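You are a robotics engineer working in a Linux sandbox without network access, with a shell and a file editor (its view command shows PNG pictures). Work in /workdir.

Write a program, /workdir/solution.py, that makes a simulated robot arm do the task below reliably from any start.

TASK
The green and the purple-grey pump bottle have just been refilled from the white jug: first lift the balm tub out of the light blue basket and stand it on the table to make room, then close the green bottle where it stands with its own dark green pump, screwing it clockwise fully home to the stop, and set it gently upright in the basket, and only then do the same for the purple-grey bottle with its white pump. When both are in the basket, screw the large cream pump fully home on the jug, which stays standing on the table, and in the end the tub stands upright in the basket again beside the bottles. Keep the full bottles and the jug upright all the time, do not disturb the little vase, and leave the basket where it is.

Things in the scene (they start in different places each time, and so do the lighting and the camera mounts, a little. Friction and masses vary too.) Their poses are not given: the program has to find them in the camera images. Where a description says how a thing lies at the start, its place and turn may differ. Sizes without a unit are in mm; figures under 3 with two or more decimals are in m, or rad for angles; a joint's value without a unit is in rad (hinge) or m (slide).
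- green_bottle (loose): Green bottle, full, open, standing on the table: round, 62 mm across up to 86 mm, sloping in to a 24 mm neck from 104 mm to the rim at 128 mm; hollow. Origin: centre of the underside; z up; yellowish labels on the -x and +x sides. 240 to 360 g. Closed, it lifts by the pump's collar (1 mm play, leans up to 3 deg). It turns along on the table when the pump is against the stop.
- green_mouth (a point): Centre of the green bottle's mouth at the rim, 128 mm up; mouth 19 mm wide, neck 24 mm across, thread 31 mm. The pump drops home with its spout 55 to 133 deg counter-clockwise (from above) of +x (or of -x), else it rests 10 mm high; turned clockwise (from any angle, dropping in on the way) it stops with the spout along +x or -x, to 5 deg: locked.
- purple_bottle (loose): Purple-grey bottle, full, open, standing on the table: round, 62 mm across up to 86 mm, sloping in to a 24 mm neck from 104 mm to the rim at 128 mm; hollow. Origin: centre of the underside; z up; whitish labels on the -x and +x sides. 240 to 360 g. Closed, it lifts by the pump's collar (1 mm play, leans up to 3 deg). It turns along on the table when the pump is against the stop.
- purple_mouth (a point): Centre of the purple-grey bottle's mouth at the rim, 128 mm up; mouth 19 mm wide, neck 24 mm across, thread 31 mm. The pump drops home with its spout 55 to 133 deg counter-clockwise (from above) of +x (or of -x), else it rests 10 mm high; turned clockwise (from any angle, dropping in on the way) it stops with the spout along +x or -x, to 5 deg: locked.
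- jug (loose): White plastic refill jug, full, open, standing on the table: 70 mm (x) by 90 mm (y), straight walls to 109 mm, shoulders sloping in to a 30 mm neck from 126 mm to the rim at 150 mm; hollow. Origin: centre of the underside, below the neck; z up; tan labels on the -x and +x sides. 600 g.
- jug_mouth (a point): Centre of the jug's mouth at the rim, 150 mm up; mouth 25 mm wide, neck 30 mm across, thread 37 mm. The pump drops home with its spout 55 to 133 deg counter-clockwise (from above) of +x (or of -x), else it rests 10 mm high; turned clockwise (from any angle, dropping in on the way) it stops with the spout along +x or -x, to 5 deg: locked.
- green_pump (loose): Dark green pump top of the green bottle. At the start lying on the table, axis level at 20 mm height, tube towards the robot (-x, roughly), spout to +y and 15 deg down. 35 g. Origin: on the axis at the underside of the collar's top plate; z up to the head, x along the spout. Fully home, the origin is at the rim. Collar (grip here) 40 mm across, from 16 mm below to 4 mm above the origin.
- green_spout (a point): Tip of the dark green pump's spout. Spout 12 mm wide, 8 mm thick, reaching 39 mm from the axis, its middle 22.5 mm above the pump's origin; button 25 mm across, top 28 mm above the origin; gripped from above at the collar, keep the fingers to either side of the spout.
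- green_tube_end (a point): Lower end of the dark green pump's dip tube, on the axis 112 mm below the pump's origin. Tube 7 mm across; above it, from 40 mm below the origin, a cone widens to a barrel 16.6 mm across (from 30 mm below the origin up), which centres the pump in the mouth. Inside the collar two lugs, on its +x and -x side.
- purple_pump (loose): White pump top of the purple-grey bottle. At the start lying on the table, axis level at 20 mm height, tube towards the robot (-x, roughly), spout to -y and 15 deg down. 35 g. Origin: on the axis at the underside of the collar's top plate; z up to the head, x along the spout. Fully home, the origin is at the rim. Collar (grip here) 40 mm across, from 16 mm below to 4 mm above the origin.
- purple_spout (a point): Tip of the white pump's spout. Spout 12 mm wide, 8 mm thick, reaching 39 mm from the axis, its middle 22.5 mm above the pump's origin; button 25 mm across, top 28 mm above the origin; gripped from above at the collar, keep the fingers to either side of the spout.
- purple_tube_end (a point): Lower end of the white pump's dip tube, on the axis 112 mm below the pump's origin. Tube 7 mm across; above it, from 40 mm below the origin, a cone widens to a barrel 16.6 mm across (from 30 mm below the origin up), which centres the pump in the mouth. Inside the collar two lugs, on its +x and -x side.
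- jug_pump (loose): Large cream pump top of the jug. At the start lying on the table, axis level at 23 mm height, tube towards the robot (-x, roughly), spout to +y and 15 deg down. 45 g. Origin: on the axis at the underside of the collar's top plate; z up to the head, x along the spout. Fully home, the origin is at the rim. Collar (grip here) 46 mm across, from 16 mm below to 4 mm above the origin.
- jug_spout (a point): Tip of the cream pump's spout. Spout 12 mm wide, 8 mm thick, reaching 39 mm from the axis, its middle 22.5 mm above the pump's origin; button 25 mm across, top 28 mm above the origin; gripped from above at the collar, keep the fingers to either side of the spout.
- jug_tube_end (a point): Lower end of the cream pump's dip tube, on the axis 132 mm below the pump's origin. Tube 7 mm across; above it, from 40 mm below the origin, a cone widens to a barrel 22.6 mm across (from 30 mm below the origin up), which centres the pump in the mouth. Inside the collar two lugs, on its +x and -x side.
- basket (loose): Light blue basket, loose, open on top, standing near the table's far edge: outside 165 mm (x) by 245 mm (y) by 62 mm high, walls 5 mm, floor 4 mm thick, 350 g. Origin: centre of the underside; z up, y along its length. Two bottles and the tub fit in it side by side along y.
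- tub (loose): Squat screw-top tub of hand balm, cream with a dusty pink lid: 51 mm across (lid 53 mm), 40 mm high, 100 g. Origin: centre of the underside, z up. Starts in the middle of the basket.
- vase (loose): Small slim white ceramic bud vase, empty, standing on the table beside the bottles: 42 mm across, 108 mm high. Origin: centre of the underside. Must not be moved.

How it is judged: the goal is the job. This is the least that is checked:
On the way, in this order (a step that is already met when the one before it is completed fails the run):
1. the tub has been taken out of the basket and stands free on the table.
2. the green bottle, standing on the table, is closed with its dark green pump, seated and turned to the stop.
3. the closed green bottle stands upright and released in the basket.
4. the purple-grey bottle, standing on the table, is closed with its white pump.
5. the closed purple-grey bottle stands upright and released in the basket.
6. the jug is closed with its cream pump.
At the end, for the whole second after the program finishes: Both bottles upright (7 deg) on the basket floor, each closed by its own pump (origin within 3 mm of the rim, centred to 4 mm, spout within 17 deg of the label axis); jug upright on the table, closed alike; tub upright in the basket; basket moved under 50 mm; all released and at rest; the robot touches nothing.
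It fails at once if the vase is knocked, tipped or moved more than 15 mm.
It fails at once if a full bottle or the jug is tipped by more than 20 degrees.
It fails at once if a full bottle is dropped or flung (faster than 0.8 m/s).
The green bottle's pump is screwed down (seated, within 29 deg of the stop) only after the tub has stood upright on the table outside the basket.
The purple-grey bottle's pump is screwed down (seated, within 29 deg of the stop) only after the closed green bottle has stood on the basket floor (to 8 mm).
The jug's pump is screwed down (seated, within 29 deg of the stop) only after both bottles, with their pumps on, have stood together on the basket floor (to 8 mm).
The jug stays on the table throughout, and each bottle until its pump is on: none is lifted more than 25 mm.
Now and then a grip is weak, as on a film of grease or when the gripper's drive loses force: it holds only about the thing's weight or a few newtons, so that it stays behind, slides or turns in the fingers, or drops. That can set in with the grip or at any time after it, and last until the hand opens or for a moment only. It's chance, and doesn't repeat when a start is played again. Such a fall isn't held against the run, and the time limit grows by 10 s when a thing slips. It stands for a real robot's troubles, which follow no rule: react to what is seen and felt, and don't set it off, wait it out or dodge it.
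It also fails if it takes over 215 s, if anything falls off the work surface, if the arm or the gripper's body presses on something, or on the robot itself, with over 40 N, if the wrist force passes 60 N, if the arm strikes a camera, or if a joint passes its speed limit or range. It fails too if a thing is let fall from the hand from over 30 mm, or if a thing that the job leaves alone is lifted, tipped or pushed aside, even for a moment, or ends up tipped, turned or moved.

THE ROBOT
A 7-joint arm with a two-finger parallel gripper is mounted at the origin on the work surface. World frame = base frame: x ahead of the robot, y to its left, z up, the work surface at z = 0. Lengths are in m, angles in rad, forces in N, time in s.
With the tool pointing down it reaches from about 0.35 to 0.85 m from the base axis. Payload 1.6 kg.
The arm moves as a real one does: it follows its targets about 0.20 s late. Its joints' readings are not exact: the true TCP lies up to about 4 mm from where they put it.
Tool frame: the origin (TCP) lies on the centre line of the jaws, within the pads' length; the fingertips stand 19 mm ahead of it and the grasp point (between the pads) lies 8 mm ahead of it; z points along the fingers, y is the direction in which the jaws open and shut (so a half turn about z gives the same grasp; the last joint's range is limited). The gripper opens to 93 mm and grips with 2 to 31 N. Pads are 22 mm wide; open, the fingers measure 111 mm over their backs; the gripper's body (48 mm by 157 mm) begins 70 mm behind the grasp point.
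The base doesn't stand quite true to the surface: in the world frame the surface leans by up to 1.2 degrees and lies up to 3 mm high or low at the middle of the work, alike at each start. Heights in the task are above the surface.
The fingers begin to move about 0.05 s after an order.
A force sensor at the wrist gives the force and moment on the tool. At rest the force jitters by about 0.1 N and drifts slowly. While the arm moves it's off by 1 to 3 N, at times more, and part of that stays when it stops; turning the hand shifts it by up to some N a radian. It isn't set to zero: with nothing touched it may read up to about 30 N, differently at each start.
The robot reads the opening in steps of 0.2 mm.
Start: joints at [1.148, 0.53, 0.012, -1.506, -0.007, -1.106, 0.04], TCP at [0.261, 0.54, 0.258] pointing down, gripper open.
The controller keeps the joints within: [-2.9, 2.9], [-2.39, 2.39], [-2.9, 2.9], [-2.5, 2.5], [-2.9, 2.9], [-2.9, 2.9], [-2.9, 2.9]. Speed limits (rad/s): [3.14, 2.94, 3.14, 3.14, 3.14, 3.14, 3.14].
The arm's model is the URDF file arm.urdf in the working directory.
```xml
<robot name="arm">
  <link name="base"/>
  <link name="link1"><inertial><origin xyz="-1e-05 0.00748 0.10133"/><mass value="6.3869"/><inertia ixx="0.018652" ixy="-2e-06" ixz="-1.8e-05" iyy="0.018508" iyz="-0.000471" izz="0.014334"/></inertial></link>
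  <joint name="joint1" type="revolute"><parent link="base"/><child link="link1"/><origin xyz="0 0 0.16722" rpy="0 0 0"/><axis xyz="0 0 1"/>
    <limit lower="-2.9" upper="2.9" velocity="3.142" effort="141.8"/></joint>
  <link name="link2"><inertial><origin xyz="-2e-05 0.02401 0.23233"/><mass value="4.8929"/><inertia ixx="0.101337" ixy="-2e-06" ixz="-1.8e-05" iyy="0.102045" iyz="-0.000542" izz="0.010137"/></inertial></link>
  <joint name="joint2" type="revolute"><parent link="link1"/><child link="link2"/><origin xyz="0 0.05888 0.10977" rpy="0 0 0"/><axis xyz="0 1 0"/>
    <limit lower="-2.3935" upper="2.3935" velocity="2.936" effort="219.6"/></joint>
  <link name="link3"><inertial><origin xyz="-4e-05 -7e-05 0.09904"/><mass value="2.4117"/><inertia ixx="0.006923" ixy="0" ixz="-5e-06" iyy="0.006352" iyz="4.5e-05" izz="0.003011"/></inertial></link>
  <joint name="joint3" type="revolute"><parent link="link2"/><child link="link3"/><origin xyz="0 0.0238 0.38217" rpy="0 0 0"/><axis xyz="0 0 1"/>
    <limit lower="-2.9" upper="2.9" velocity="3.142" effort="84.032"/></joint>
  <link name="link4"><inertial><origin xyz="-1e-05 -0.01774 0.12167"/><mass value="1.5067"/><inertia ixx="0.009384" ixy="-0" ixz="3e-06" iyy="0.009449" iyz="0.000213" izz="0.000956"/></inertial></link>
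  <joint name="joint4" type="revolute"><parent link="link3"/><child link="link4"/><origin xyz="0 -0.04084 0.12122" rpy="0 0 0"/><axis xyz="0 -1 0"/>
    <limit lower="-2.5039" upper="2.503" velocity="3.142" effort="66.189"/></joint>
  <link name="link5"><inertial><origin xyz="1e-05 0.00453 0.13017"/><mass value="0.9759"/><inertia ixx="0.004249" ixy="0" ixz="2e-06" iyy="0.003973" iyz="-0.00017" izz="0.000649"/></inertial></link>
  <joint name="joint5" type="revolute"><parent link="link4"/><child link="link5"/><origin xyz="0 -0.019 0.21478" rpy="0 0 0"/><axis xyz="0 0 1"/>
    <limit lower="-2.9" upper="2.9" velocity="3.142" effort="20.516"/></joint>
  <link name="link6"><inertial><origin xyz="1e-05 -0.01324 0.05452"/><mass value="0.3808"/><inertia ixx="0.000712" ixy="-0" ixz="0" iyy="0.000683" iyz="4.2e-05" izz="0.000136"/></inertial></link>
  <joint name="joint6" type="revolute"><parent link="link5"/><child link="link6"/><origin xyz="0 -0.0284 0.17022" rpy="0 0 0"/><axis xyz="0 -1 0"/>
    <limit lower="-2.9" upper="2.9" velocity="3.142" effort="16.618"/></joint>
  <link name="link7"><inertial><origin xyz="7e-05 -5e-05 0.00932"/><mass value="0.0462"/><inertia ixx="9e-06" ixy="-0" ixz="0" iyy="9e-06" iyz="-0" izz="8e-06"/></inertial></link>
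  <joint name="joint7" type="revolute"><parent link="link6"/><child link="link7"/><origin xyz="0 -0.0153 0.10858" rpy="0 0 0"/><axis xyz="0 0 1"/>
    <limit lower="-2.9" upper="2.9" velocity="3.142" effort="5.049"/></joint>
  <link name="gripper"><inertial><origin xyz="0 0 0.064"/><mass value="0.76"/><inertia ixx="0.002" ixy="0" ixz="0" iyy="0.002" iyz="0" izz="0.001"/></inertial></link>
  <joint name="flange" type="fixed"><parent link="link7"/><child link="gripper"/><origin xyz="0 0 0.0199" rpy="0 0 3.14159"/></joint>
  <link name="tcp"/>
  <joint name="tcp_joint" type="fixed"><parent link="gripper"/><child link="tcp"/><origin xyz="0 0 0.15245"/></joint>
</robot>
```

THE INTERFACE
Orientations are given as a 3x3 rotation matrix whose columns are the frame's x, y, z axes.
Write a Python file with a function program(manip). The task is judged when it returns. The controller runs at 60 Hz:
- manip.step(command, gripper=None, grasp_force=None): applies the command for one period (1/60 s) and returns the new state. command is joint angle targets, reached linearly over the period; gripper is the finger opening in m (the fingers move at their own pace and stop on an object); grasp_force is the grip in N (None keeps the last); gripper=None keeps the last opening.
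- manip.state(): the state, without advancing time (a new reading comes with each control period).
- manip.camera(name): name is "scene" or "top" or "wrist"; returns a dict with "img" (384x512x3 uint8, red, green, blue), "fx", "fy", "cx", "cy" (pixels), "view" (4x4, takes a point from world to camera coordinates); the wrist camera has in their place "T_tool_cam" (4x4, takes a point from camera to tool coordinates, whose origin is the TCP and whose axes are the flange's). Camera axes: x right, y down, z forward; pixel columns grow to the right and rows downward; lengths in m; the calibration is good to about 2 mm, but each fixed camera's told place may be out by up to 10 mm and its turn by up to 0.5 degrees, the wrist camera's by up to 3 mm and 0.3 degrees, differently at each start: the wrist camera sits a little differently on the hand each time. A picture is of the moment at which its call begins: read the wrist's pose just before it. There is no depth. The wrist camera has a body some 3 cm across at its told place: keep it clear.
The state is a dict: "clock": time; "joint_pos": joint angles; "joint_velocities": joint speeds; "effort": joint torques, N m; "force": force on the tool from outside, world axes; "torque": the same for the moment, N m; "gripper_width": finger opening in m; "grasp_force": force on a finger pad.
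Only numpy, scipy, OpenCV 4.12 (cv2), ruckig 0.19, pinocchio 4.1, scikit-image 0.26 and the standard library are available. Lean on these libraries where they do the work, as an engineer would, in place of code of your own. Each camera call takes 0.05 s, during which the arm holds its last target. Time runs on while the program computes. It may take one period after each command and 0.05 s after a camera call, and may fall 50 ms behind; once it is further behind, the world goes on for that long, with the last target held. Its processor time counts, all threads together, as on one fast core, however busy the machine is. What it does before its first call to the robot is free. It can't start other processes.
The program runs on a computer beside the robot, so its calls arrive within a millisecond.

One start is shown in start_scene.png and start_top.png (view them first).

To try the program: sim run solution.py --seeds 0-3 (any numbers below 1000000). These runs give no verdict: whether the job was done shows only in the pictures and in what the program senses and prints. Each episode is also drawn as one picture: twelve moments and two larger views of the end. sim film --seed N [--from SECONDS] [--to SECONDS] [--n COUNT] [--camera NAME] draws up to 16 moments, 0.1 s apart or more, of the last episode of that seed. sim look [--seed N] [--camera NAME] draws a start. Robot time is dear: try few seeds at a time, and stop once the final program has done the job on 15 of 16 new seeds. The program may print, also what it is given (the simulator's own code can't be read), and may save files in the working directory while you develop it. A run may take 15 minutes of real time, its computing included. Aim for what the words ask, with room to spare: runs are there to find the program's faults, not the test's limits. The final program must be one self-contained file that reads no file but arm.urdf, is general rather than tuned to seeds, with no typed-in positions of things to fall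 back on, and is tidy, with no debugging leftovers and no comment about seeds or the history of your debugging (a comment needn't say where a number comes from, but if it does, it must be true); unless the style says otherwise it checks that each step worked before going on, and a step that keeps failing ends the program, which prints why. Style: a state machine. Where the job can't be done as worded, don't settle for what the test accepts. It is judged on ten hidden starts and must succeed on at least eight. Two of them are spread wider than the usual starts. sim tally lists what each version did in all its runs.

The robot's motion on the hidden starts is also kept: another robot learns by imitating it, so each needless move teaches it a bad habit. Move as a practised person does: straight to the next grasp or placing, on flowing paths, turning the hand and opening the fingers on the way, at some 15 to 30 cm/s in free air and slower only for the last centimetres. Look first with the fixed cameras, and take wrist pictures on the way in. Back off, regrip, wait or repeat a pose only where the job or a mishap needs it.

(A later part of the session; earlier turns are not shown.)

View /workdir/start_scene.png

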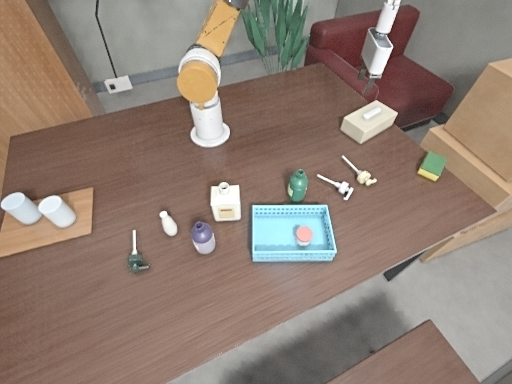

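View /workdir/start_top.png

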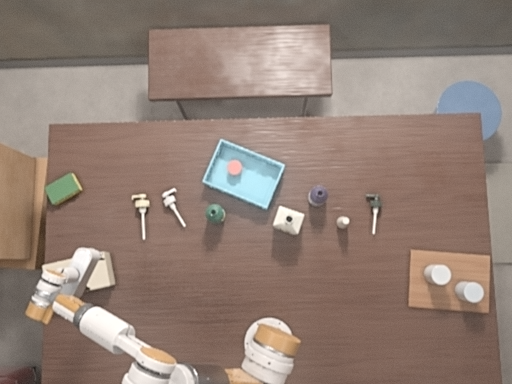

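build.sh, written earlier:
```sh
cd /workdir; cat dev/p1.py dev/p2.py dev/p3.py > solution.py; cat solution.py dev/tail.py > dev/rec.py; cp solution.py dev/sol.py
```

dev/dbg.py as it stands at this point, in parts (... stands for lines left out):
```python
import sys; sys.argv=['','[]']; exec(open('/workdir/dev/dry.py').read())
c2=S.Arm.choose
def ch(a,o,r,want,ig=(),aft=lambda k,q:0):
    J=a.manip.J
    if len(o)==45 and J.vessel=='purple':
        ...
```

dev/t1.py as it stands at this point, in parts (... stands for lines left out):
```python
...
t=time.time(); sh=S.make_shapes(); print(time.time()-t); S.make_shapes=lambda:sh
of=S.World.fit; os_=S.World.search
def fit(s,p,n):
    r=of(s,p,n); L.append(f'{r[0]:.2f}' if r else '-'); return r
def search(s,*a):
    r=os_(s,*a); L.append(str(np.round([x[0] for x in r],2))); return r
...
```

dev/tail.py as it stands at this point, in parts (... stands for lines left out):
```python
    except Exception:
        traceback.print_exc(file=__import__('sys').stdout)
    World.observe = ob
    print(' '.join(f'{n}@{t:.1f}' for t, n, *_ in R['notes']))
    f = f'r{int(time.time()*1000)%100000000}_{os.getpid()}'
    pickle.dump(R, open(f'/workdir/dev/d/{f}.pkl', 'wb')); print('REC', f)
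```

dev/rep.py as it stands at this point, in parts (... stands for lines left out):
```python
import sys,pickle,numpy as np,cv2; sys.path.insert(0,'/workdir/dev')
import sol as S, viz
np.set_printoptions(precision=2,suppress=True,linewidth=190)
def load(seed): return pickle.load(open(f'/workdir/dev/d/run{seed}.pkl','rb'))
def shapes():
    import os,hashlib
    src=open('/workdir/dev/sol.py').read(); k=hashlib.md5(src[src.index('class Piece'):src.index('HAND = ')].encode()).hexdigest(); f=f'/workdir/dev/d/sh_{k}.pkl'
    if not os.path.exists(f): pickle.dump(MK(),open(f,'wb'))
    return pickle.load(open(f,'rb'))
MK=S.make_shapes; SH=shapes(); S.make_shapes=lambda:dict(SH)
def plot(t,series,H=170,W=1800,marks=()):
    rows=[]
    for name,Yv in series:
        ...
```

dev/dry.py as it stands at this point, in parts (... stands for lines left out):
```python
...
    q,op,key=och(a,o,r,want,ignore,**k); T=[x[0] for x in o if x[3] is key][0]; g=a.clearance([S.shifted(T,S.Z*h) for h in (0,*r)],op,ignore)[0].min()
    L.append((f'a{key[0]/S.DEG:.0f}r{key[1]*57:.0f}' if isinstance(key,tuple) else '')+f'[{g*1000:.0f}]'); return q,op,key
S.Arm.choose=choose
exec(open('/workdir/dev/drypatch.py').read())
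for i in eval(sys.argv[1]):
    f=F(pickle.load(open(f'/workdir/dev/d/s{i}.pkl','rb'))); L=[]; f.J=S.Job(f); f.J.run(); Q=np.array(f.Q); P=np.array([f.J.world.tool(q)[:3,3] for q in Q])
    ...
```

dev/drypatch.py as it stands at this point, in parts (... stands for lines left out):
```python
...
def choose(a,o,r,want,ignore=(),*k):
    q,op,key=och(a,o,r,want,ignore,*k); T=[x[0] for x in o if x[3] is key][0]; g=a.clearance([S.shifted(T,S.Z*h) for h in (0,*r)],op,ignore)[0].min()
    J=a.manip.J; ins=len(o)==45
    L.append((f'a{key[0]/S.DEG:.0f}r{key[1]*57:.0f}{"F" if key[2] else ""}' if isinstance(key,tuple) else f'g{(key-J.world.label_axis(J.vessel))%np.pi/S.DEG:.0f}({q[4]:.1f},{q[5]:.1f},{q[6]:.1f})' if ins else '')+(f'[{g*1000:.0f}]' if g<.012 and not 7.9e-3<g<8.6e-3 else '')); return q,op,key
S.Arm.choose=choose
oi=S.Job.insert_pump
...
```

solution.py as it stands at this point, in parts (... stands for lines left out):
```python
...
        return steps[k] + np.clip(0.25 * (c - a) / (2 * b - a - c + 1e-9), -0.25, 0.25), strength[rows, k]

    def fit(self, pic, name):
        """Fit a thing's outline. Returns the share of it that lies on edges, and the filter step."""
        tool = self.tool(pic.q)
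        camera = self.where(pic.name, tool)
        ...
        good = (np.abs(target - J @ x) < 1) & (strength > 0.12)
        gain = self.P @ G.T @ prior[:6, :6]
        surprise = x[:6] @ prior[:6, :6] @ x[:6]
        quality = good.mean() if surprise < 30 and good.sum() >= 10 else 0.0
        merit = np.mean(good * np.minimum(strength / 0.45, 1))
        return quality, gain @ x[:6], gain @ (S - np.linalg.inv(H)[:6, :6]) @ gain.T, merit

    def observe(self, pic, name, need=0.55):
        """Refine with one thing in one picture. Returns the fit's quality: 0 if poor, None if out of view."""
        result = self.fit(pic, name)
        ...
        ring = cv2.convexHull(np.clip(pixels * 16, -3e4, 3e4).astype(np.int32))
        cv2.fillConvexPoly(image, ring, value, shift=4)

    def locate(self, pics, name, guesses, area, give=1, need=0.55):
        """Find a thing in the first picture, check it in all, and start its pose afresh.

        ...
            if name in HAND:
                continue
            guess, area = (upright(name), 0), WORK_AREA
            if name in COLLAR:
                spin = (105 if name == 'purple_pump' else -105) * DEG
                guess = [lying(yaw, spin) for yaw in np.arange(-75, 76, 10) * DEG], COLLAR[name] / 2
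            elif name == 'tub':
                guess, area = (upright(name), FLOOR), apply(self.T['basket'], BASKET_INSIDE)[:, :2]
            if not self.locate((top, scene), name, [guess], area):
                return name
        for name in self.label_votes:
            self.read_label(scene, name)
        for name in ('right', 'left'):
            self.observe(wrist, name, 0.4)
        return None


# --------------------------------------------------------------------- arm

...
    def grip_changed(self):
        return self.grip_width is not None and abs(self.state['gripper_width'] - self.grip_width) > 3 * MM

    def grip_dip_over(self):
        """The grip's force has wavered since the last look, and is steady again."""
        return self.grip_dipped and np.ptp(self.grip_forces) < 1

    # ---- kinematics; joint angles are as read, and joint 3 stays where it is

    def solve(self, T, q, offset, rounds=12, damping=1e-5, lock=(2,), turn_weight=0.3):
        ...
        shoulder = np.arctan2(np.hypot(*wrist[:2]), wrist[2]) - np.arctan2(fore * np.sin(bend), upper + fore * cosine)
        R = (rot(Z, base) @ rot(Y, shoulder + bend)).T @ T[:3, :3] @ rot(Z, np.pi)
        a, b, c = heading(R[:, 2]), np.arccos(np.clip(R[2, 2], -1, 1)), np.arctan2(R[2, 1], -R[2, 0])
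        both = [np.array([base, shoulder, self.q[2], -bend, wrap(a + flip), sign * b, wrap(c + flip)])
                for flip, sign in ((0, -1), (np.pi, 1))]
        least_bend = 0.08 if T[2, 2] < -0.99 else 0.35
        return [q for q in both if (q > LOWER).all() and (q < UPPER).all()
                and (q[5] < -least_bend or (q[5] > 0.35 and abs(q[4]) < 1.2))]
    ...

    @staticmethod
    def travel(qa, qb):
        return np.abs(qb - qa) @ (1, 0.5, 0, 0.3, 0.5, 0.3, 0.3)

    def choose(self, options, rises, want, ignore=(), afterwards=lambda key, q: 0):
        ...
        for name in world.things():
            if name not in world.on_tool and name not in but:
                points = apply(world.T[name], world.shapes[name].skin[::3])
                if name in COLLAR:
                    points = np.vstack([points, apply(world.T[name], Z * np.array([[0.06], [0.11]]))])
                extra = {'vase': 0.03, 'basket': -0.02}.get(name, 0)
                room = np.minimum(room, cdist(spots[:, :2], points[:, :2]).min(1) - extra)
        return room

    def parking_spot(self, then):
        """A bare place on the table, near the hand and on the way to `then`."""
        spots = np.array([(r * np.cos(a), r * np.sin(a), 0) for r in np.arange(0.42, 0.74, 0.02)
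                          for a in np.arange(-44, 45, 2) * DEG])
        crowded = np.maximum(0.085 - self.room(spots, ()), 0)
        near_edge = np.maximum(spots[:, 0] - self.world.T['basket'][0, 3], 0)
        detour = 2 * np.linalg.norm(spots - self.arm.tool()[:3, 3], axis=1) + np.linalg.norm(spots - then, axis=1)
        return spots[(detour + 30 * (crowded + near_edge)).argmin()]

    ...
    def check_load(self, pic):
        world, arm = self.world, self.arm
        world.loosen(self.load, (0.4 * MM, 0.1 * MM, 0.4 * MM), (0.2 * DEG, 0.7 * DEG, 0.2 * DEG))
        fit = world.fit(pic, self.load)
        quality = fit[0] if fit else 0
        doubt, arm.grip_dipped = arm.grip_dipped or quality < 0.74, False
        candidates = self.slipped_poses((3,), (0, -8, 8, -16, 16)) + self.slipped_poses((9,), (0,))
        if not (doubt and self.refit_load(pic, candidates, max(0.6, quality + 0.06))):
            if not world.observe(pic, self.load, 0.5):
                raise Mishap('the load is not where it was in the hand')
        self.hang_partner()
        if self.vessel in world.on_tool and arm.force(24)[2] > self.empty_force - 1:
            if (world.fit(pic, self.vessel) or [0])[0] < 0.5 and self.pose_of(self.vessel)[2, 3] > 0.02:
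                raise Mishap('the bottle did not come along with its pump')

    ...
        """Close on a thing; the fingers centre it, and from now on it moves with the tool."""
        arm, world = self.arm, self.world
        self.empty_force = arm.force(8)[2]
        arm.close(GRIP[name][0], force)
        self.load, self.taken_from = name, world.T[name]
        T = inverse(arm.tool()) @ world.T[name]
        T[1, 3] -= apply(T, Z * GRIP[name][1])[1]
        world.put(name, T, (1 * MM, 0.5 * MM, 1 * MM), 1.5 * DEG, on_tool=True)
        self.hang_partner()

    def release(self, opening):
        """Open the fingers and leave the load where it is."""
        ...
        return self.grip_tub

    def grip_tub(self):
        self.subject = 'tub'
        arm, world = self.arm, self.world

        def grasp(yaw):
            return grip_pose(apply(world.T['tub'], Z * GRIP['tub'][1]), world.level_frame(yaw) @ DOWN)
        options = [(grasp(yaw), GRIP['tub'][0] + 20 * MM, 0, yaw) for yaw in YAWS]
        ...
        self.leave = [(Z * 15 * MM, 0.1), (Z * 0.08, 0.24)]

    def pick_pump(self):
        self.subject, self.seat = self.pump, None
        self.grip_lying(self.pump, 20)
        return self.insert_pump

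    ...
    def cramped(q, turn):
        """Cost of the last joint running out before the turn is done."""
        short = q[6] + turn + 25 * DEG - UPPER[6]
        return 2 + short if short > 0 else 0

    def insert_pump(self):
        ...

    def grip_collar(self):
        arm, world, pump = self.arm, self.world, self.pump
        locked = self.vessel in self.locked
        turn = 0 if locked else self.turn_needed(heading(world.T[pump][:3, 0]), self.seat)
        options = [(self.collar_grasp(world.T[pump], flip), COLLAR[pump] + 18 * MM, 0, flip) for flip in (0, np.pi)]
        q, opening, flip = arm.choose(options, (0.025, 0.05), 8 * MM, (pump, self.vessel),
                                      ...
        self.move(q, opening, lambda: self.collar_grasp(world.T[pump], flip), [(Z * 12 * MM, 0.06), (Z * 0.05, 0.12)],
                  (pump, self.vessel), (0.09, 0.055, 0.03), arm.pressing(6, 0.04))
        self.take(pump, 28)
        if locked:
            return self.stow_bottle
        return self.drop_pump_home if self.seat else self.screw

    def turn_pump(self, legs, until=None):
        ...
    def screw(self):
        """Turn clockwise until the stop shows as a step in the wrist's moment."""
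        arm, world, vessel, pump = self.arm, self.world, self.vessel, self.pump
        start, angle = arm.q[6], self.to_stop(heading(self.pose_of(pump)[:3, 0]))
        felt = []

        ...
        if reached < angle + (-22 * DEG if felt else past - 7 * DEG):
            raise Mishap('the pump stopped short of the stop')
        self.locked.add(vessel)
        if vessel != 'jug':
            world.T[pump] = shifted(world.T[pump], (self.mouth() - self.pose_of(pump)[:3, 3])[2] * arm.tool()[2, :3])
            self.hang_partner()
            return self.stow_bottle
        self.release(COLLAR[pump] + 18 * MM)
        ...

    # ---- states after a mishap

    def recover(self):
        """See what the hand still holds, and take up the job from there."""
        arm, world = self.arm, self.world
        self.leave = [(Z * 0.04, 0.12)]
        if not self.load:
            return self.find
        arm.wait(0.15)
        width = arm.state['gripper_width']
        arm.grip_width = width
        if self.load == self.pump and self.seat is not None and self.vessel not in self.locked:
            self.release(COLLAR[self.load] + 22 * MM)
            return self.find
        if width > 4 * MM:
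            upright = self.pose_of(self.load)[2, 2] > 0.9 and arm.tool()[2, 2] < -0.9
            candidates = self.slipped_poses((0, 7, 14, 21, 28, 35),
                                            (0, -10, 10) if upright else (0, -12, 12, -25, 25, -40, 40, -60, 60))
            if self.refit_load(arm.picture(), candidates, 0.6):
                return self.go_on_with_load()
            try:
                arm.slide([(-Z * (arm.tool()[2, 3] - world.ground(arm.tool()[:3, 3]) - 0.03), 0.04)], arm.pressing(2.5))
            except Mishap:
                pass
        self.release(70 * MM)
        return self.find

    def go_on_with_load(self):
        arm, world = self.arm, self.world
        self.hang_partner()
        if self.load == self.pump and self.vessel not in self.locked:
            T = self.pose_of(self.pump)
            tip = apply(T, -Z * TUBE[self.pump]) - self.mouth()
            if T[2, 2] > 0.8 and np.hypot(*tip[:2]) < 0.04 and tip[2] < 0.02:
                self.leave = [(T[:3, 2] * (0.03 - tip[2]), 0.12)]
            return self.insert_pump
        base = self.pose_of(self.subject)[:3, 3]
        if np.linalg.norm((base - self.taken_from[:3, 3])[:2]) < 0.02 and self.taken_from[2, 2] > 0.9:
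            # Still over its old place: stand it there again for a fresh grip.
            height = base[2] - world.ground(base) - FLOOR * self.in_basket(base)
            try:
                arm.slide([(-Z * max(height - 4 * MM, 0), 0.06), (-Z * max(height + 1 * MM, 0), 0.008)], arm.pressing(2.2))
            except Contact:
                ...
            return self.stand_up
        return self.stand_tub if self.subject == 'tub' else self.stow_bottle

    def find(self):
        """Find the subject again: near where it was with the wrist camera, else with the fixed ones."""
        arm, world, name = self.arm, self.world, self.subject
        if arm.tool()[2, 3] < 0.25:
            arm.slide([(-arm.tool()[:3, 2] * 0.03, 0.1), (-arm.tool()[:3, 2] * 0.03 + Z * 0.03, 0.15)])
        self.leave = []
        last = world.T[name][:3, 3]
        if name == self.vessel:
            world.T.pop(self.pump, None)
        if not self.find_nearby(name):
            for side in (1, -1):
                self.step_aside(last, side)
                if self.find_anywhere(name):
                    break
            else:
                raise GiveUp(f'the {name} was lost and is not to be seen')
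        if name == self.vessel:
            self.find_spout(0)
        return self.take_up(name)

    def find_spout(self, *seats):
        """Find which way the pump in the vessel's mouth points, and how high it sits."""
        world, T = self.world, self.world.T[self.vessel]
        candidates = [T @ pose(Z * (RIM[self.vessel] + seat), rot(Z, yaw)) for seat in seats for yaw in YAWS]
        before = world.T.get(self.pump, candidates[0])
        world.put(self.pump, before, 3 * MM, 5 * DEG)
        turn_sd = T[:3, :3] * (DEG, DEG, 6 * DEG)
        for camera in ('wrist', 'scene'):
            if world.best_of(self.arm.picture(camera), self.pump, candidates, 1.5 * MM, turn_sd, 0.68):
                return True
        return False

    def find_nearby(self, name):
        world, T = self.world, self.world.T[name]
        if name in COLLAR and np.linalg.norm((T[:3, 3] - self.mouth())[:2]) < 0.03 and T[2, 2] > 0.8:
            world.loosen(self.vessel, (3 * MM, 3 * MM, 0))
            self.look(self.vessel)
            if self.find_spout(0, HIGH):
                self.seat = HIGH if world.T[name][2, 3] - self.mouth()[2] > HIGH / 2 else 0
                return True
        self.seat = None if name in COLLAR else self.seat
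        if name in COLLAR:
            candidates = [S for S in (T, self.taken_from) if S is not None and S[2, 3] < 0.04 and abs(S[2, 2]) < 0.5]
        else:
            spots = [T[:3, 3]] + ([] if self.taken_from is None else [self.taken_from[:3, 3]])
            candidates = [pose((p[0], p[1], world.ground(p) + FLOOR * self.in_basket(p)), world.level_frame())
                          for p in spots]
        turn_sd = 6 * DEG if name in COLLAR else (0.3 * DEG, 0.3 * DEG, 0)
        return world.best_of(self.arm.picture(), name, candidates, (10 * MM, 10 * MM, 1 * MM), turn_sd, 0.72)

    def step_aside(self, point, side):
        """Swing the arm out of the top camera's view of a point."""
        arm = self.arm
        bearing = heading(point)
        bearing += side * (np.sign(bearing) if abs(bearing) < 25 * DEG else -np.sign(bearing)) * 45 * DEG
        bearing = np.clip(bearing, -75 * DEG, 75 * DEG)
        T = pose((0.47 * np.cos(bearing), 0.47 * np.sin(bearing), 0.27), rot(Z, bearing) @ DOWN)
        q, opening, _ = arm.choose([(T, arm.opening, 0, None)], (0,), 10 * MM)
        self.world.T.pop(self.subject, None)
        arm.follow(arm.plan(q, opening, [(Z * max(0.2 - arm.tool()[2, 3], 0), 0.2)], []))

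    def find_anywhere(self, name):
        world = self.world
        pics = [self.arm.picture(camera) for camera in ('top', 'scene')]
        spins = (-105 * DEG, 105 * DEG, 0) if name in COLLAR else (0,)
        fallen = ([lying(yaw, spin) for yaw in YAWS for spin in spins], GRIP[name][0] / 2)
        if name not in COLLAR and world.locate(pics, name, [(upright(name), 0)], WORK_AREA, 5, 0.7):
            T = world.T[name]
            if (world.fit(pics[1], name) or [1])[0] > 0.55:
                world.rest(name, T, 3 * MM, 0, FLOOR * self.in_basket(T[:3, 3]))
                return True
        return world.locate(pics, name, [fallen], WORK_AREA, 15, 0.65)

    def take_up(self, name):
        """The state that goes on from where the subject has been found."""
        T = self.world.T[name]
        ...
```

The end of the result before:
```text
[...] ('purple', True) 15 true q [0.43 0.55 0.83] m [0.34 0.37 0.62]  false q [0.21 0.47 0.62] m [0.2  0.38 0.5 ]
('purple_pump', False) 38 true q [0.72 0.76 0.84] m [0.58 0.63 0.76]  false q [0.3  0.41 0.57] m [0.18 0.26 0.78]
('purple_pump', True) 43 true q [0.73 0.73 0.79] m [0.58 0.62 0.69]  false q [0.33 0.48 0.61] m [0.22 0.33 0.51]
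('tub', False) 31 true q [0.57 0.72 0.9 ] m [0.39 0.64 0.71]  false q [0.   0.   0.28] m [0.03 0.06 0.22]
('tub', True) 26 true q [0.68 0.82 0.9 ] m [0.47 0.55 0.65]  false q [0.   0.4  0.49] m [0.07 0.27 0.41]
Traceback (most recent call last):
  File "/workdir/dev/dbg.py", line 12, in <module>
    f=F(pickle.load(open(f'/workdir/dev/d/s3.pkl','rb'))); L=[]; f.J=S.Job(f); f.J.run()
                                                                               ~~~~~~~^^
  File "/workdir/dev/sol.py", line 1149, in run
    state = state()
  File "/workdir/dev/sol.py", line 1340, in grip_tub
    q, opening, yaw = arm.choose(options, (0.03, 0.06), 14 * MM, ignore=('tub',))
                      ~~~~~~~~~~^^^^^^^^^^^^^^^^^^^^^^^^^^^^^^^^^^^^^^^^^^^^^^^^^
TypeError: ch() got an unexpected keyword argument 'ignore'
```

```bash
cd /workdir; sed -i 's/def ch(a,o,r,want,ig=(),aft=lambda k,q:0):/def ch(a,o,r,want,ignore=(),aft=lambda k,q:0):\n    ig=ignore/' dev/dbg.py; OMP_NUM_THREADS=1 python3 dev/dbg.py; wc -l dev/p?.py; sed -i "s/L.append(f'{r\[0\]:.2f}' if r else '-')/L.append(f'{r[3]:.2f}' if r else '-')/" dev/t1.py; OMP_NUM_THREADS=1 python3 dev/t1.py | sed -n '2,3p;14,17p;23p;26p'
```

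```text
148 [-2.11  1.24 -0.91 -2.66] 1.9 2.3 5.2 11
156 [-2.03  1.09 -0.98 -2.62] 1.2 2.2 5.2 3
164 [-1.95  0.97 -1.05 -2.6 ] 1.2 2.1 5.1 7
172 [-1.87  0.86 -1.13 -2.6 ] 1.2 2.0 5.1 10
0 [-1.79  0.76 -1.21 -2.6 ] 1.2 1.9 5.1 18
8 [-1.71  0.68 -1.28 -2.62] 1.2 1.8 5.1 21
16 [-1.64  0.6  -1.36 -2.65] 1.2 1.7 5.0 23
24 [-1.57  0.52 -1.43 -2.68] 1.2 1.7 5.0 24
32 [-1.51  0.45 -1.49 -2.73] 1.2 1.7 5.0 24
40 [-1.45  0.38 -1.55 -2.78] 1.9 1.7 5.0 22
48 [-1.41  0.31 -1.6  -2.84] 4.0 1.7 5.0 19
56 [-1.37  0.24 -1.65 -2.9 ] 4.0 1.7 1.7 15
64 [-1.34  0.17 -1.68 -2.97] 3.0 1.7 1.6 8
72 [-1.32  0.1  -1.7  -3.04] 0.3 1.7 1.6 4
80 [-1.31  0.02 -1.71 -3.12] 0.0 1.8 1.6 5
88 [-1.31 -0.05 -1.71  3.09] 0.0 2.1 2.7 16
96 [-1.32 -0.12 -1.69  3.02] 0.0 2.1 2.9 27
104 [-1.34 -0.19 -1.67  2.95] 0.0 2.1 3.0 36
112 [-1.38 -0.26 -1.63  2.88] 0.1 2.1 3.1 36
120 [-1.42 -0.33 -1.59  2.82] 0.9 2.1 3.2 36
128 [-1.47 -0.4  -1.54  2.76] 4.0 2.1 3.3 36
136 [-1.53 -0.47 -1.47  2.71] 4.0 2.1 3.4 36
144 [-1.59 -0.55 -1.41  2.67] 3.3 2.2 4.9 36
152 [-1.66 -0.62 -1.33  2.64] 1.2 2.3 5.0 36
160 [-1.74 -0.7  -1.26  2.61] 1.2 2.4 5.1 36
168 [-1.81 -0.79 -1.18  2.6 ] 1.2 2.5 5.2 36
176 [-1.89 -0.89 -1.1   2.6 ] 1.2 2.7 5.3 36
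4 [-1.97 -1.   -1.03  2.61] 1.2 2.8 5.4 36
12 [-2.06 -1.13 -0.95  2.63] 1.2 3.0 5.5 36
20 [-2.14 -1.29 -0.88  2.67] 1.2 3.1 5.7 36
28 [-2.22 -1.47 -0.83  2.74] 1.2 3.3 5.9 36
36 [-2.29 -1.67 -0.78  2.81] 1.2 3.4 6.1 36
44 [-2.36 -1.9  -0.76  2.9 ] 3.3 3.6 6.3 36
52 [-2.43 -2.16 -0.76  2.99] 4.0 3.7 6.5 36
52 [-2.43  0.99  0.76 -0.15] 4.0 3.1 5.4 36
116 [-2.41  2.07 -0.76 -2.96] 0.3 3.1 2.4 36
116 [-2.41 -1.07  0.76  0.18] 0.3 2.0 2.9 36
124 [-2.34  1.83 -0.77 -2.87] 3.0 2.9 2.2 36
132 [-2.27  1.6  -0.8  -2.79] 4.0 2.7 2.1 33
140 [-2.19  1.41 -0.84 -2.71] 4.0 2.5 5.3 22
Giving up: x.
  728 dev/p1.py
  378 dev/p2.py
  573 dev/p3.py
 1679 total
0 None 0.54 [0.69 0.5  0.49] 0.98 0.92 0.50 0.95 0.52 0.89 [0.63] 0.74 0.73 [0.66] 0.70 0.79 [0.64] 0.90 0.92 [0.67] 0.91 0.96 [0.64] 0.97 0.91 [0.71] 0.96 0.88 [0.59] 0.80 0.70 [0.68] 0.92 0.97 0.62 0.71
1 None 0.5 [0.68] 0.96 0.94 [0.58] 0.75 0.76 [0.65] 0.94 0.73 [0.6] 0.85 0.63 [0.7] 0.86 0.55 [0.61] 1.00 0.83 [0.67] 0.98 0.87 [0.59] 0.78 0.87 [0.67] 0.91 0.77 0.69 0.52
12 None 0.56 [0.68 0.49 0.49] 0.94 0.94 0.44 0.93 0.50 0.92 [0.58] 0.76 0.69 [0.63] 0.76 0.65 [0.58] 0.90 0.70 [0.7] 0.84 0.91 [0.53] 0.94 0.88 [0.65] 0.96 0.88 [0.59] 0.78 0.78 [0.46 0.33] 0.81 0.94 0.39 0.08 0.54 0.81
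13 None 0.5 [0.69] 0.94 0.93 [0.57] 0.80 0.88 [0.6] 0.83 0.78 [0.55] 0.92 0.63 [0.78] 1.00 0.97 [0.65] 0.97 0.82 [0.69] 0.98 0.97 [0.5] 0.66 0.81 [0.66] 0.87 0.92 0.74 0.82
14 None 0.57 [0.62 0.46 0.46] 0.96 0.96 0.54 0.27 0.23 0.46 [0.55] 0.76 0.65 [0.64] 0.85 0.72 [0.56] 0.87 0.80 [0.73] 0.89 0.84 [0.64] 0.98 0.90 [0.72] 0.97 0.90 [0.54] 0.66 0.78 [0.3  0.27 0.26] 0.62 1.00 0.14 0.11 0.20 0.22 0.58 0.82
15 None 0.56 [0.62 0.46 0.46] 0.78 0.96 0.11 0.44 0.51 0.98 [0.58] 0.73 0.68 [0.6] 0.81 0.67 [0.58] 0.74 0.73 [0.71] 0.91 0.90 [0.6] 0.97 0.90 [0.6  0.42] 0.94 0.93 0.67 0.68 [0.55] 0.78 0.80 [0.37 0.36 0.3 ] 0.62 1.00 0.30 0.11 0.24 0.09 0.51 0.78
21 None 0.51 [0.59 0.46 0.44] 0.93 0.97 0.23 0.44 0.43 0.36 [0.63] 0.73 0.44 [0.57] 0.70 0.75 [0.57] 0.89 0.52 [0.73] 0.91 0.97 [0.74] 0.97 0.86 [0.67] 0.97 0.93 [0.57] 0.75 0.75 [0.6] 0.89 0.96 0.52 0.62
[-0.21 -0.01  0.38] [1.19 0.88 1.11] [0.82 1.89 1.59 1.45 2.85 2.78 1.14 1.05 1.02 1.92 2.17 1.39 1.09 1.86 1.6  2.78 1.46 2.83 2.03 1.83 0.44 2.08 1.54 2.91]
```

```bash
cd /workdir; python3 - <<'E'
def sub(s,a,b):
    assert s.count(a)==1,(s.count(a),a); return s.replace(a,b)
s=open('dev/p1.py').read()
s=sub(s,'''        quality = good.mean() if surprise < 30 and good.sum() >= 10 else 0.0
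        merit = np.mean(good * np.minimum(strength / 0.45, 1))
''','''        quality = np.mean(good * np.minimum(strength / 0.45, 1)) if surprise < 30 and good.sum() >= 10 else 0.0
''')
s=sub(s," @ gain.T, merit"," @ gain.T")
s=sub(s,"Returns the share of it that lies on edges, and the filter step.","Returns the share of it that lies on clear edges, and the filter step.")
s=sub(s,"def observe(self, pic, name, need=0.55):",'''def quality(self, pic, name):
        result = self.fit(pic, name)
        return result[0] if result else 0.0

    def observe(self, pic, name, need=0.45):''')
s=sub(s,"give=1, need=0.55)","give=1, need=0.45)")
s=sub(s,"self.observe(wrist, name, 0.4)","self.observe(wrist, name, 0.35)")
open('dev/p1.py','w').write(s)

s=open('dev/p2.py').read()
s=sub(s,"np.array([base, shoulder, self.q[2], -bend,","np.array([base, shoulder, 0, -bend,")
s=sub(s,"        least_bend = 0.08",'''        if T[2, 2] > -0.9 and abs(both[0][6]) > 2.65 and both[0][5] < -0.9:
            # Swinging the elbow aside brings the last joint back from its limit.
            q = both.pop(0)
            for last in (-2.65, 2.65):
                if abs(wrap(last - q[6])) < 0.6:
                    swung = self.solve(T, np.r_[q[:6], last], 0, 6, 1e-4, lock=(6,))
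                    if abs(swung[2]) < 1.1 and np.abs(self.kin.tool(swung) - T).max() < 0.01:
                        both.append(swung)
        least_bend = 0.08''')
s=sub(s,"(1, 0.5, 0, 0.3, 0.5, 0.3, 0.3)","(1, 0.5, 0.3, 0.3, 0.5, 0.3, 0.3)")
s=sub(s,"joint angles are as read, and joint 3 stays where it is","joint angles are as read, and joint 3 is held unless freed")
s=sub(s,"    def grip_dip_over(",'''    def grip_weak(self):
        return self.state['grasp_force'] < 0.6 * self.grip_force

    def grip_dip_over(''')
open('dev/p2.py','w').write(s)

s=open('dev/p3.py').read()
s=sub(s,"return 2 + short if short > 0 else 0","return 3 + short if short > 0 else 0")
s=sub(s,'''        fit = world.fit(pic, self.load)
        quality = fit[0] if fit else 0
        doubt, arm.grip_dipped = arm.grip_dipped or quality < 0.74, False
''','''        quality = world.quality(pic, self.load)
        doubt, arm.grip_dipped = arm.grip_dipped or quality < 0.6, False
''')
s=sub(s,"max(0.6, quality + 0.06)","max(0.54, quality + 0.06)")
s=sub(s,"world.observe(pic, self.load, 0.5)","world.observe(pic, self.load, 0.5 if self.load in COLLAR else 0.4)")
s=sub(s,"(world.fit(pic, self.vessel) or [0])[0] < 0.5","world.quality(pic, self.vessel) < 0.45")
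s=sub(s,'''        arm.close(GRIP[name][0], force)
        self.load, self.taken_from = name, world.T[name]
''','''        arm.close(GRIP[name][0], force)
        if arm.grip_weak():
            print(f'The grip on the {name} is weak: gripping again.')
            arm.open(GRIP[name][0] + 11 * MM)
            arm.close(GRIP[name][0], force)
        self.load, self.taken_from = name, world.T[name]
''')
s=sub(s,'''        if locked:
            return self.stow_bottle
        return self.drop''','''        return self.drop''')
s=sub(s,"        locked = self.vessel in self.locked\n        turn = 0 if locked else","        turn = 0 if self.vessel in self.locked else")
old=s[s.index("        start, angle = arm.q[6]"):s.index("        if vessel != 'jug':\n")]
s=sub(s,old,'''        start = arm.q[6]
        angle = 0 if vessel in self.locked else self.to_stop(heading(self.pose_of(pump)[:3, 0]))
        past = 15 * DEG if vessel == 'jug' or vessel in self.locked else 30 * DEG
        felt = []

        def at_stop():
            turned = arm.state['joint_pos'][6] - start
            if turned > max(angle - 20 * DEG, 8 * DEG) and arm.twist(4) - arm.twist(10, ago=10) > 0.03:
                felt.append(turned)
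            return bool(felt)
        self.turn_pump([(angle - 20 * DEG, 1.6), (angle + past, 0.55)], at_stop)
        print('screw', vessel, 'angle', angle / DEG, 'felt', np.array(felt) / DEG, arm.state['clock'])
        planned = heading(self.pose_of(pump)[:3, 0])
        pic = arm.picture()
        world.loosen(pump, 0.5 * MM, (0, 0, 3 * DEG))
        quality = world.quality(pic, pump)
        spun = self.slipped_poses((), (), range(-56, 57, 8))
        if not (quality < 0.66 and self.refit_load(pic, spun, max(0.54, quality + 0.04))):
            if not world.observe(pic, pump, 0.5):
                raise Mishap('the pump is not where it was in the hand')
        spout = heading(self.pose_of(pump)[:3, 0])
        slip = abs(wrap(spout - planned))
        if slip > 7 * DEG or arm.grip_weak():
            raise Mishap('the grip is too weak to be trusted')
        if not felt and arm.state['joint_pos'][6] - start < angle + past - 5 * DEG:
            raise Mishap('the wrist ran out of turn before the stop')
        self.locked.add(vessel)
''')
s=sub(s,"            world.T[pump] = shifted(world.T[pump], (self.mouth() - self.pose_of(pump)[:3, 3])[2] * arm.tool()[2, :3])\n","            T = self.pose_of(pump)\n            rim = world.ground(T[:3, 3]) + FLOOR * self.in_basket(T[:3, 3]) + RIM[vessel]\n            world.T[pump] = shifted(world.T[pump], (rim - T[2, 3]) * arm.tool()[2, :3])\n")
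old=s[s.index("    def recover(self):"):s.index("    def go_on_with_load")]
s=sub(s,old,'''    def recover(self):
        """See what the hand still holds, and take up the job from there."""
        arm, world = self.arm, self.world
        self.leave = [(Z * 0.04, 0.12)]
        if not self.load:
            return self.find
        if self.load == self.pump and self.seat is not None and self.subject != self.vessel:
            self.release(COLLAR[self.load] + 22 * MM)
            return self.find
        arm.wait(0.15)
        arm.grip_width = width = arm.state['gripper_width']
        if width > 4 * MM:
            pic = arm.picture()
            same_place = abs(width - GRIP[self.load][0]) < 4 * MM
            slides = (0, 7, 14, 21) if same_place else (7, 14, 21, 28, 35)
            pivots = (0, -10, 10) if self.subject == self.vessel else (0, -12, 12, -25, 25, -40, 40, -60, 60)
            if (same_place and world.observe(pic, self.load, 0.62)
                    or self.refit_load(pic, self.slipped_poses(slides, pivots), 0.53)):
                return self.go_on_with_load()
            return self.lay_down
        self.release(GRIP[self.load][0] + 30 * MM)
        return self.find

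    def lay_down(self):
        """Put down a load that is felt between the fingers but cannot be made out."""
        arm, world = self.arm, self.world
        here = arm.tool()[:3, 3]
        if here[2] > 0.06 and np.linalg.norm((here - self.taken_from[:3, 3])[:2]) > 0.03:
            spot = self.parking_spot(here)
            arm.slide([(Z * max(0.3 - here[2], 0), 0.2), (np.r_[spot[:2], max(0.3, here[2])] - here, 0.2)])
            here = arm.tool()[:3, 3]
        try:
            arm.slide([(-Z * max(here[2] - world.ground(here) - 0.03, 0), 0.035)], arm.pressing(2.5))
        except Contact:
            pass
        self.release(arm.state['gripper_width'] + 25 * MM)
        return self.find

''')
old=s[s.index("    def find(self):"):s.index("    def step_aside")]
s=sub(s,old,'''    def find(self):
        """Find the subject again: near where it was with the wrist camera, else with the fixed ones."""
        arm, world, name = self.arm, self.world, self.subject
        tool = arm.tool()
        if tool[2, 3] < (0.06 if name == 'tub' or self.seat is None else RIM[self.vessel] + 0.045):
            back = -tool[:3, 2] * 0.045
            arm.slide([(back, 0.15), (back + Z * 0.015, 0.15)])
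        self.leave = []
        last = world.T[name][:3, 3] if name in world.T else tool[:3, 3]
        if name in world.T and self.find_nearby(name):
            return self.take_up(name)
        if name in COLLAR:
            self.seat = None
        elif name == self.vessel:
            world.T.pop(self.pump, None)
        for side in (1, -1):
            self.step_aside(last, side)
            if self.find_anywhere(name):
                break
        else:
            raise GiveUp(f'the {name} was lost and is not to be seen')
        if name == self.vessel or self.seat is not None and name in COLLAR:
            self.look_into_mouth()
        return self.take_up(name)

    def find_spout(self, pic, seats, yaws=YAWS):
        """Find which way the pump in the vessel's mouth points, and how high it sits."""
        world, T = self.world, self.world.T[self.vessel]
        candidates = [T @ pose(Z * (RIM[self.vessel] + seat), rot(Z, yaw)) for seat in seats for yaw in yaws]
        if not world.best_of(pic, self.pump, candidates, 2 * MM, T[:3, :3] * (DEG, DEG, 6 * DEG), 0.56):
            return False
        self.seat = HIGH if (world.T[self.pump][:3, 3] - self.mouth()) @ T[:3, 2] > HIGH / 2 and any(seats) else 0
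        return True

    def look_into_mouth(self):
        """Go above a vessel that has its pump on, and find the spout."""
        arm, world, T = self.arm, self.world, self.world.T[self.vessel]
        world.put(self.pump, T @ pose(Z * RIM[self.vessel]), 3 * MM, 5 * DEG)
        if T[2, 2] > 0.5:
            options = [(pose(self.mouth() + Z * 0.085, rot(Z, yaw) @ DOWN), arm.opening, 0, yaw) for yaw in YAWS]
            arm.follow(arm.plan(*arm.choose(options, (0,), 10 * MM)[:2], [], []))
        pic = arm.picture('wrist' if T[2, 2] > 0.5 else 'top')
        world.observe(pic, self.vessel)
        if not self.find_spout(pic, (0,) if self.vessel in self.locked else (0, HIGH)):
            raise Mishap('the spout cannot be made out')

    def find_nearby(self, name):
        """Try the likely places: where it was let go, straight below that, and where it was taken."""
        world, T, pic = self.world, self.world.T[name], self.arm.picture()
        if name in COLLAR and np.linalg.norm((T[:3, 3] - self.mouth())[:2]) < 0.03 and T[2, 2] > 0.8:
            world.loosen(self.vessel, (2 * MM, 2 * MM, 0))
            world.observe(pic, self.vessel)
            yaw = heading(world.T[self.vessel][:3, :3].T @ T[:3, 0])
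            seats = (0, HIGH) if self.seat != 0 else (0,)
            return self.find_spout(pic, seats, yaw + np.array([0, -10, 10]) * DEG) or self.find_spout(pic, seats)
        seen = self.pump if name == self.vessel else name
        poses = [world.T[seen]] + ([] if self.taken_from is None else [self.taken_from])
        if name in COLLAR:
            self.seat = None
            poses = [pose((*S[:2, 3], world.ground(S[:3, 3]) + COLLAR[name] / 2), lying(heading(S[:3, 2]), spin))
                     for S in poses for spin in (-105 * DEG, 105 * DEG) if abs(S[2, 2]) < 0.8]
            return world.best_of(pic, name, poses, (8 * MM, 8 * MM, 1 * MM), 5 * DEG, 0.58)
        height = RIM.get(name, 0)
        poses = [pose((*S[:2, 3], world.ground(S[:3, 3]) + FLOOR * self.in_basket(S[:3, 3]) + height),
                      world.level_frame(heading(S[:3, 0]))) for S in poses]
        world.put(name, shifted(poses[-1], -Z * height), 0.01, 0)
        turn_sd = (0.3 * DEG, 0.3 * DEG, 0 if seen in ROUND else 8 * DEG)
        if not world.best_of(pic, seen, poses, (8 * MM, 8 * MM, 1 * MM), turn_sd, 0.55):
            return False
        T = shifted(world.T[seen], -world.up() * height)
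        world.rest(name, T, 2 * MM, 0, FLOOR * self.in_basket(T[:3, 3]))
        return True

''')
old=s[s.index("        spins = (-105 * DEG, 105 * DEG, 0) if"):s.index("    def take_up")]
s=sub(s,old,'''        if name in COLLAR:
            # From the side, a pump in the mouth hides the vessel's neck.
            world.put(name, pose(self.mouth()), 3 * MM, 5 * DEG)
            if self.find_spout(pics[1], (0, HIGH), YAWS[::2]):
                return True
        elif world.locate(pics, name, [(upright(name), 0)], WORK_AREA, 5, 0.55) and world.quality(pics[1], name) > 0.45:
            T = world.T[name]
            world.rest(name, pose(T[:3, 3], world.level_frame()), 3 * MM, 0, FLOOR * self.in_basket(T[:3, 3]))
            return True
        spins = (-105 * DEG, 105 * DEG, 0) if name in COLLAR else (0,)
        guesses = [([lying(yaw, spin) for yaw in YAWS for spin in spins], GRIP[name][0] / 2)]
        return world.locate(pics, name, guesses, WORK_AREA, 15, 0.55)

''')
s=sub(s,"        self.subject = 'tub'\n        arm, world = self.arm, self.world\n\n        def grasp(yaw)","        self.subject, self.taken_from = 'tub', None\n        arm, world = self.arm, self.world\n\n        def grasp(yaw)")
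s=sub(s,"        self.subject, self.seat = self.pump, None\n","        self.subject, self.seat, self.taken_from = self.pump, None, None\n")
open('dev/p3.py','w').write(s)
E
cat > dev/tail.py <<'E'


# ---- development recorder
import pickle, time, traceback, sys
_program = program
def program(manip):
    np.set_printoptions(precision=1, suppress=True, linewidth=170)
    f = f'r{int(time.time()*1000)%100000000}_{os.getpid()}'; print('REC', f, flush=True)
    out = open(f'/workdir/dev/d/{f}.pkl', 'wb'); notes = []; n_pics = [0]; dirty = [False]
    def rec(*x): pickle.dump(x, out); out.flush()
    def after():
        if dirty[0]: rec('after', J.world.snapshot()); dirty[0] = False
    class M:
        def state(s): return manip.state()
        def step(s, q, g=None, f=None):
            after(); q, g, f = FAULT(J, notes, manip.state(), q, g, f); st = manip.step(q, g, f); rec('steps', (np.array(q), g, st)); return st
        def camera(s, n):
            after(); st = manip.state(); c = manip.camera(n); rec('pics', [n, st, c, J.world.snapshot(), None]); n_pics[0] += 1; dirty[0] = True; return c
    J = Job(M())
    ob = World.observe
    def observe(w, pic, name, *a, **k):
        r = ob(w, pic, name, *a, **k); rec('fits', (n_pics[0] - 1, pic.name, name, r)); return r
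    World.observe = observe
    for n in 'survey grip_tub stand_tub pick_pump insert_pump grip_collar screw stow_bottle recover finish find drop_pump_home pick_fallen stand_up lay_down'.split():
        def mk(n, f):
            def g():
                notes.append((J.arm.state['clock'], n, J.to_close[:1], {k: int(v.argmax() * 2) for k, v in J.world.label_votes.items()})); rec('notes', notes[-1]); return f()
            g.__name__ = n
            return g
        setattr(J, n, mk(n, getattr(J, n)))
    try:
        J.run()
    except Exception:
        traceback.print_exc(file=sys.stdout)
    after(); World.observe = ob
    if any(n == 'recover' for t, n, *_ in notes): print(' '.join(f'{n}@{t:.1f}' for t, n, *_ in notes))
    POST(J)
def FAULT(J, notes, st, q, g, f): return q, g, f
def POST(J): pass
E
python3 - <<'E'
s=open('/workdir/dev/rep.py').read()
s=s.replace("def load(seed): return pickle.load(open(f'/workdir/dev/d/run{seed}.pkl','rb'))",'''def load(seed):
    f=open(f'/workdir/dev/d/run{seed}.pkl','rb'); R=dict(steps=[],pics=[],fits=[],notes=[])
    while True:
        try: x=pickle.load(f)
        except Exception: return R
        if isinstance(x,dict): return x
        if x[0]=='after': R['pics'][-1][4]=x[1]
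        else: R[x[0]].append(x[1])''')
open('/workdir/dev/rep.py','w').write(s)
s=open('/workdir/dev/drypatch.py').read()
s=s.replace("({q[4]:.1f},","({q[2]:.1f},{q[4]:.1f},")+"S.World.quality=lambda *a:1\n"
open('/workdir/dev/drypatch.py','w').write(s)
E
sed -i 's#cat solution.py dev/tail.py > dev/rec.py#cat solution.py dev/tail.py $EXTRA > dev/rec.py#' dev/build.sh
sh dev/build.sh; export OMP_NUM_THREADS=1; python3 dev/dry.py 'range(12)' > dev/a.log & python3 dev/dry.py 'range(12,24)' > dev/b.log; wait; cat dev/a.log dev/b.log
```

```text
0 59 a42r0 g108(0.3,0.2,-1.6,-2.6) a42r0 g80(0.0,-0.8,-1.1,2.7) a30r9[3] g80(0.2,0.3,-1.9,-2.6) vmax 2.4 zmax 0.31 len 6.2 stall [0.57, 0.08, 0.07]
1 62 a36r0[9] g108(0.4,0.1,-1.6,-2.6) a42r0 g84(-0.7,0.3,-1.7,2.6) a42r0 g81(0.9,-0.4,-1.7,-2.6) vmax 2.4 zmax 0.32 len 6.3 stall [0.5, 0.07]
2 59 a42r0 g80(0.5,0.0,-1.5,-2.6) a30r0[7] g78(0.2,0.3,-1.9,-2.6) a42r0 g95(0.3,0.2,-1.6,-2.6) vmax 2.4 zmax 0.32 len 6.5 stall [0.53, 0.09, 0.1]
3 60 a42r0 g80(0.0,0.3,0.7,-0.1) a42r0 g88(0.9,-0.4,-1.8,-2.6) a42r0 g107(-0.6,0.2,-1.6,2.6) vmax 2.4 zmax 0.32 len 6.5 stall [0.6, 0.08]
4 60 a30r0 g80(0.0,0.7,-1.6,-2.6) a42r0 g84(0.0,0.4,0.6,-0.1) a42r0 g86(0.5,0.0,-1.6,-2.6) vmax 2.4 zmax 0.31 len 6.6 stall [0.51, 0.09]
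5 63 a30r0[7] g152(-0.2,1.1,-1.4,-2.6) a42r0 g78(-0.3,-0.2,-1.4,2.6) a42r0 g71(0.6,-0.1,-1.8,-2.6) vmax 2.4 zmax 0.32 len 6.5 stall [0.56, 0.07, 0.1]
6 63 a42r0 g80(-0.5,0.1,-1.5,2.6) a36r0 g94(-0.5,0.1,-1.9,2.6) a42r0 g69(0.9,-0.4,-1.7,-2.6) vmax 2.4 zmax 0.32 len 6.7 stall [0.52, 0.09, 0.12]
40.0 s: screw (purple_pump): the wrist ran out of turn before the stop
7 69 a42r0 g86(-0.2,-0.2,-1.8,2.6) a0r0[9] g24(0.2,0.8,-1.8,-2.6) a42r0 g76(0.0,0.9,-1.2,-2.5) vmax 2.4 zmax 0.32 len 6.6 stall [0.53, 0.08, 0.07, 0.07]
8 59 a42r0 g80(0.5,-0.1,-1.6,-2.6) a42r0 g106(0.1,0.5,-1.4,-2.6) a42r0 g82(0.0,-0.7,-1.2,2.6) [8] vmax 2.4 zmax 0.31 len 6.4 stall [0.54, 0.09]
9 62 a42r0 g104(-0.2,1.1,-1.1,-2.6) a42r0 g106(0.2,0.4,-1.5,-2.6) a42r0 g86(-0.5,0.1,-1.6,2.6) vmax 2.4 zmax 0.32 len 7.0 stall [0.51, 0.1, 0.08]
10 61 a42r0 g96(0.0,0.2,0.6,-0.1) a42r0 g80(0.7,-0.2,-1.6,-2.6) a42r0 g75(-0.2,-0.8,-0.9,2.6) vmax 2.4 zmax 0.31 len 7.2 stall [0.51, 0.07, 0.07, 0.1]
11 61 a36r0 g76(-0.2,-0.5,-1.4,2.6) a42r0 g80(0.7,-0.2,-1.6,-2.6) a42r0 g107(0.2,0.4,-1.5,-2.6) [8] vmax 2.4 zmax 0.31 len 6.7 stall [0.52, 0.1, 0.07]
12 58 a42r0 g72(0.0,0.4,0.7,-0.1) a24r0 g102(0.3,0.3,-1.7,-2.6) a42r0 g78(0.6,-0.1,-1.7,-2.6) vmax 2.4 zmax 0.31 len 6.1 stall [0.59]
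13 58 a42r0 g102(0.0,0.6,0.6,-0.1) a42r0 g106(0.4,0.0,-1.9,-2.6) a42r0 g80(-0.2,-0.6,-1.1,2.6) vmax 2.4 zmax 0.31 len 6.6 stall [0.49]
14 61 a10r0 g82(-0.2,-0.5,-1.9,2.6) a42r0 g102(0.1,0.4,-1.5,-2.6) a42r0 g82(-0.3,-0.3,-1.3,2.6) [8] vmax 2.4 zmax 0.31 len 7.2 stall [0.59, 0.07, 0.1]
15 61 a42r0 g80(-0.3,-0.0,-1.8,2.6) a30r0[7] g104(0.2,0.4,-1.6,-2.6) a42r0 g77(0.6,-0.1,-1.6,-2.6) vmax 2.4 zmax 0.32 len 6.3 stall [0.6, 0.1, 0.08]
16 59 a42r0 g80(-0.1,-0.5,-1.2,2.6) a42r0[6] g104(0.1,0.6,-1.3,-2.6) a42r0 g106(0.0,1.0,-1.0,-2.5) [8] vmax 2.4 zmax 0.32 len 6.4 stall [0.51, 0.11, 0.07, 0.08]
17 62 a42r0 g108(0.0,1.3,-0.9,-2.4) a42r0 g74(0.5,-0.0,-1.5,-2.6)[12] a42r0 g108(0.2,0.3,-1.6,-2.6) vmax 2.4 zmax 0.32 len 7.3 stall [0.56, 0.08, 0.09, 0.1]
18 58 a42r0 g80(-0.3,1.2,-1.2,-2.6) a36r0 g70(0.0,0.0,0.9,0.0) a42r0 g104(0.3,0.2,-1.5,-2.6) vmax 2.4 zmax 0.32 len 6.3 stall [0.53, 0.08, 0.09]
19 60 a42r0 g92(0.2,0.3,-1.7,-2.6) a42r0 g104(-0.0,0.8,-1.2,-2.6) a42r0 g79(0.0,-1.0,-1.0,2.7) vmax 2.4 zmax 0.32 len 6.6 stall [0.55, 0.08, 0.07]
20 61 a42r0 g82(0.5,0.0,-1.5,-2.6) a42r0 g96(-0.2,-0.7,-1.0,2.6)[11] a42r0 g91(0.0,-0.3,0.6,0.1) vmax 2.4 zmax 0.32 len 6.8 stall [0.57, 0.08]
21 62 a42r0 g74(0.7,-0.3,-1.7,-2.6) a42r0 g102(0.4,0.2,-1.4,-2.6) a42r0 g102(0.1,0.4,-1.4,-2.6) vmax 2.4 zmax 0.32 len 7.1 stall [0.56, 0.15, 0.07, 0.09]
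22 59 a42r0 g78(0.8,-0.3,-1.7,-2.6) a42r0 g76(0.5,0.0,-1.5,-2.6) a42r0 g97(-0.5,0.0,-1.6,2.6) vmax 2.4 zmax 0.31 len 6.2 stall [0.54, 0.07]
23 58 a42r0 g98(0.0,0.5,-1.6,-2.6) a36r0[9] g96(-0.3,-0.1,-1.6,2.6) a42r0 g78(0.6,-0.1,-1.6,-2.6) vmax 2.4 zmax 0.32 len 6.2 stall [0.53, 0.07]
```

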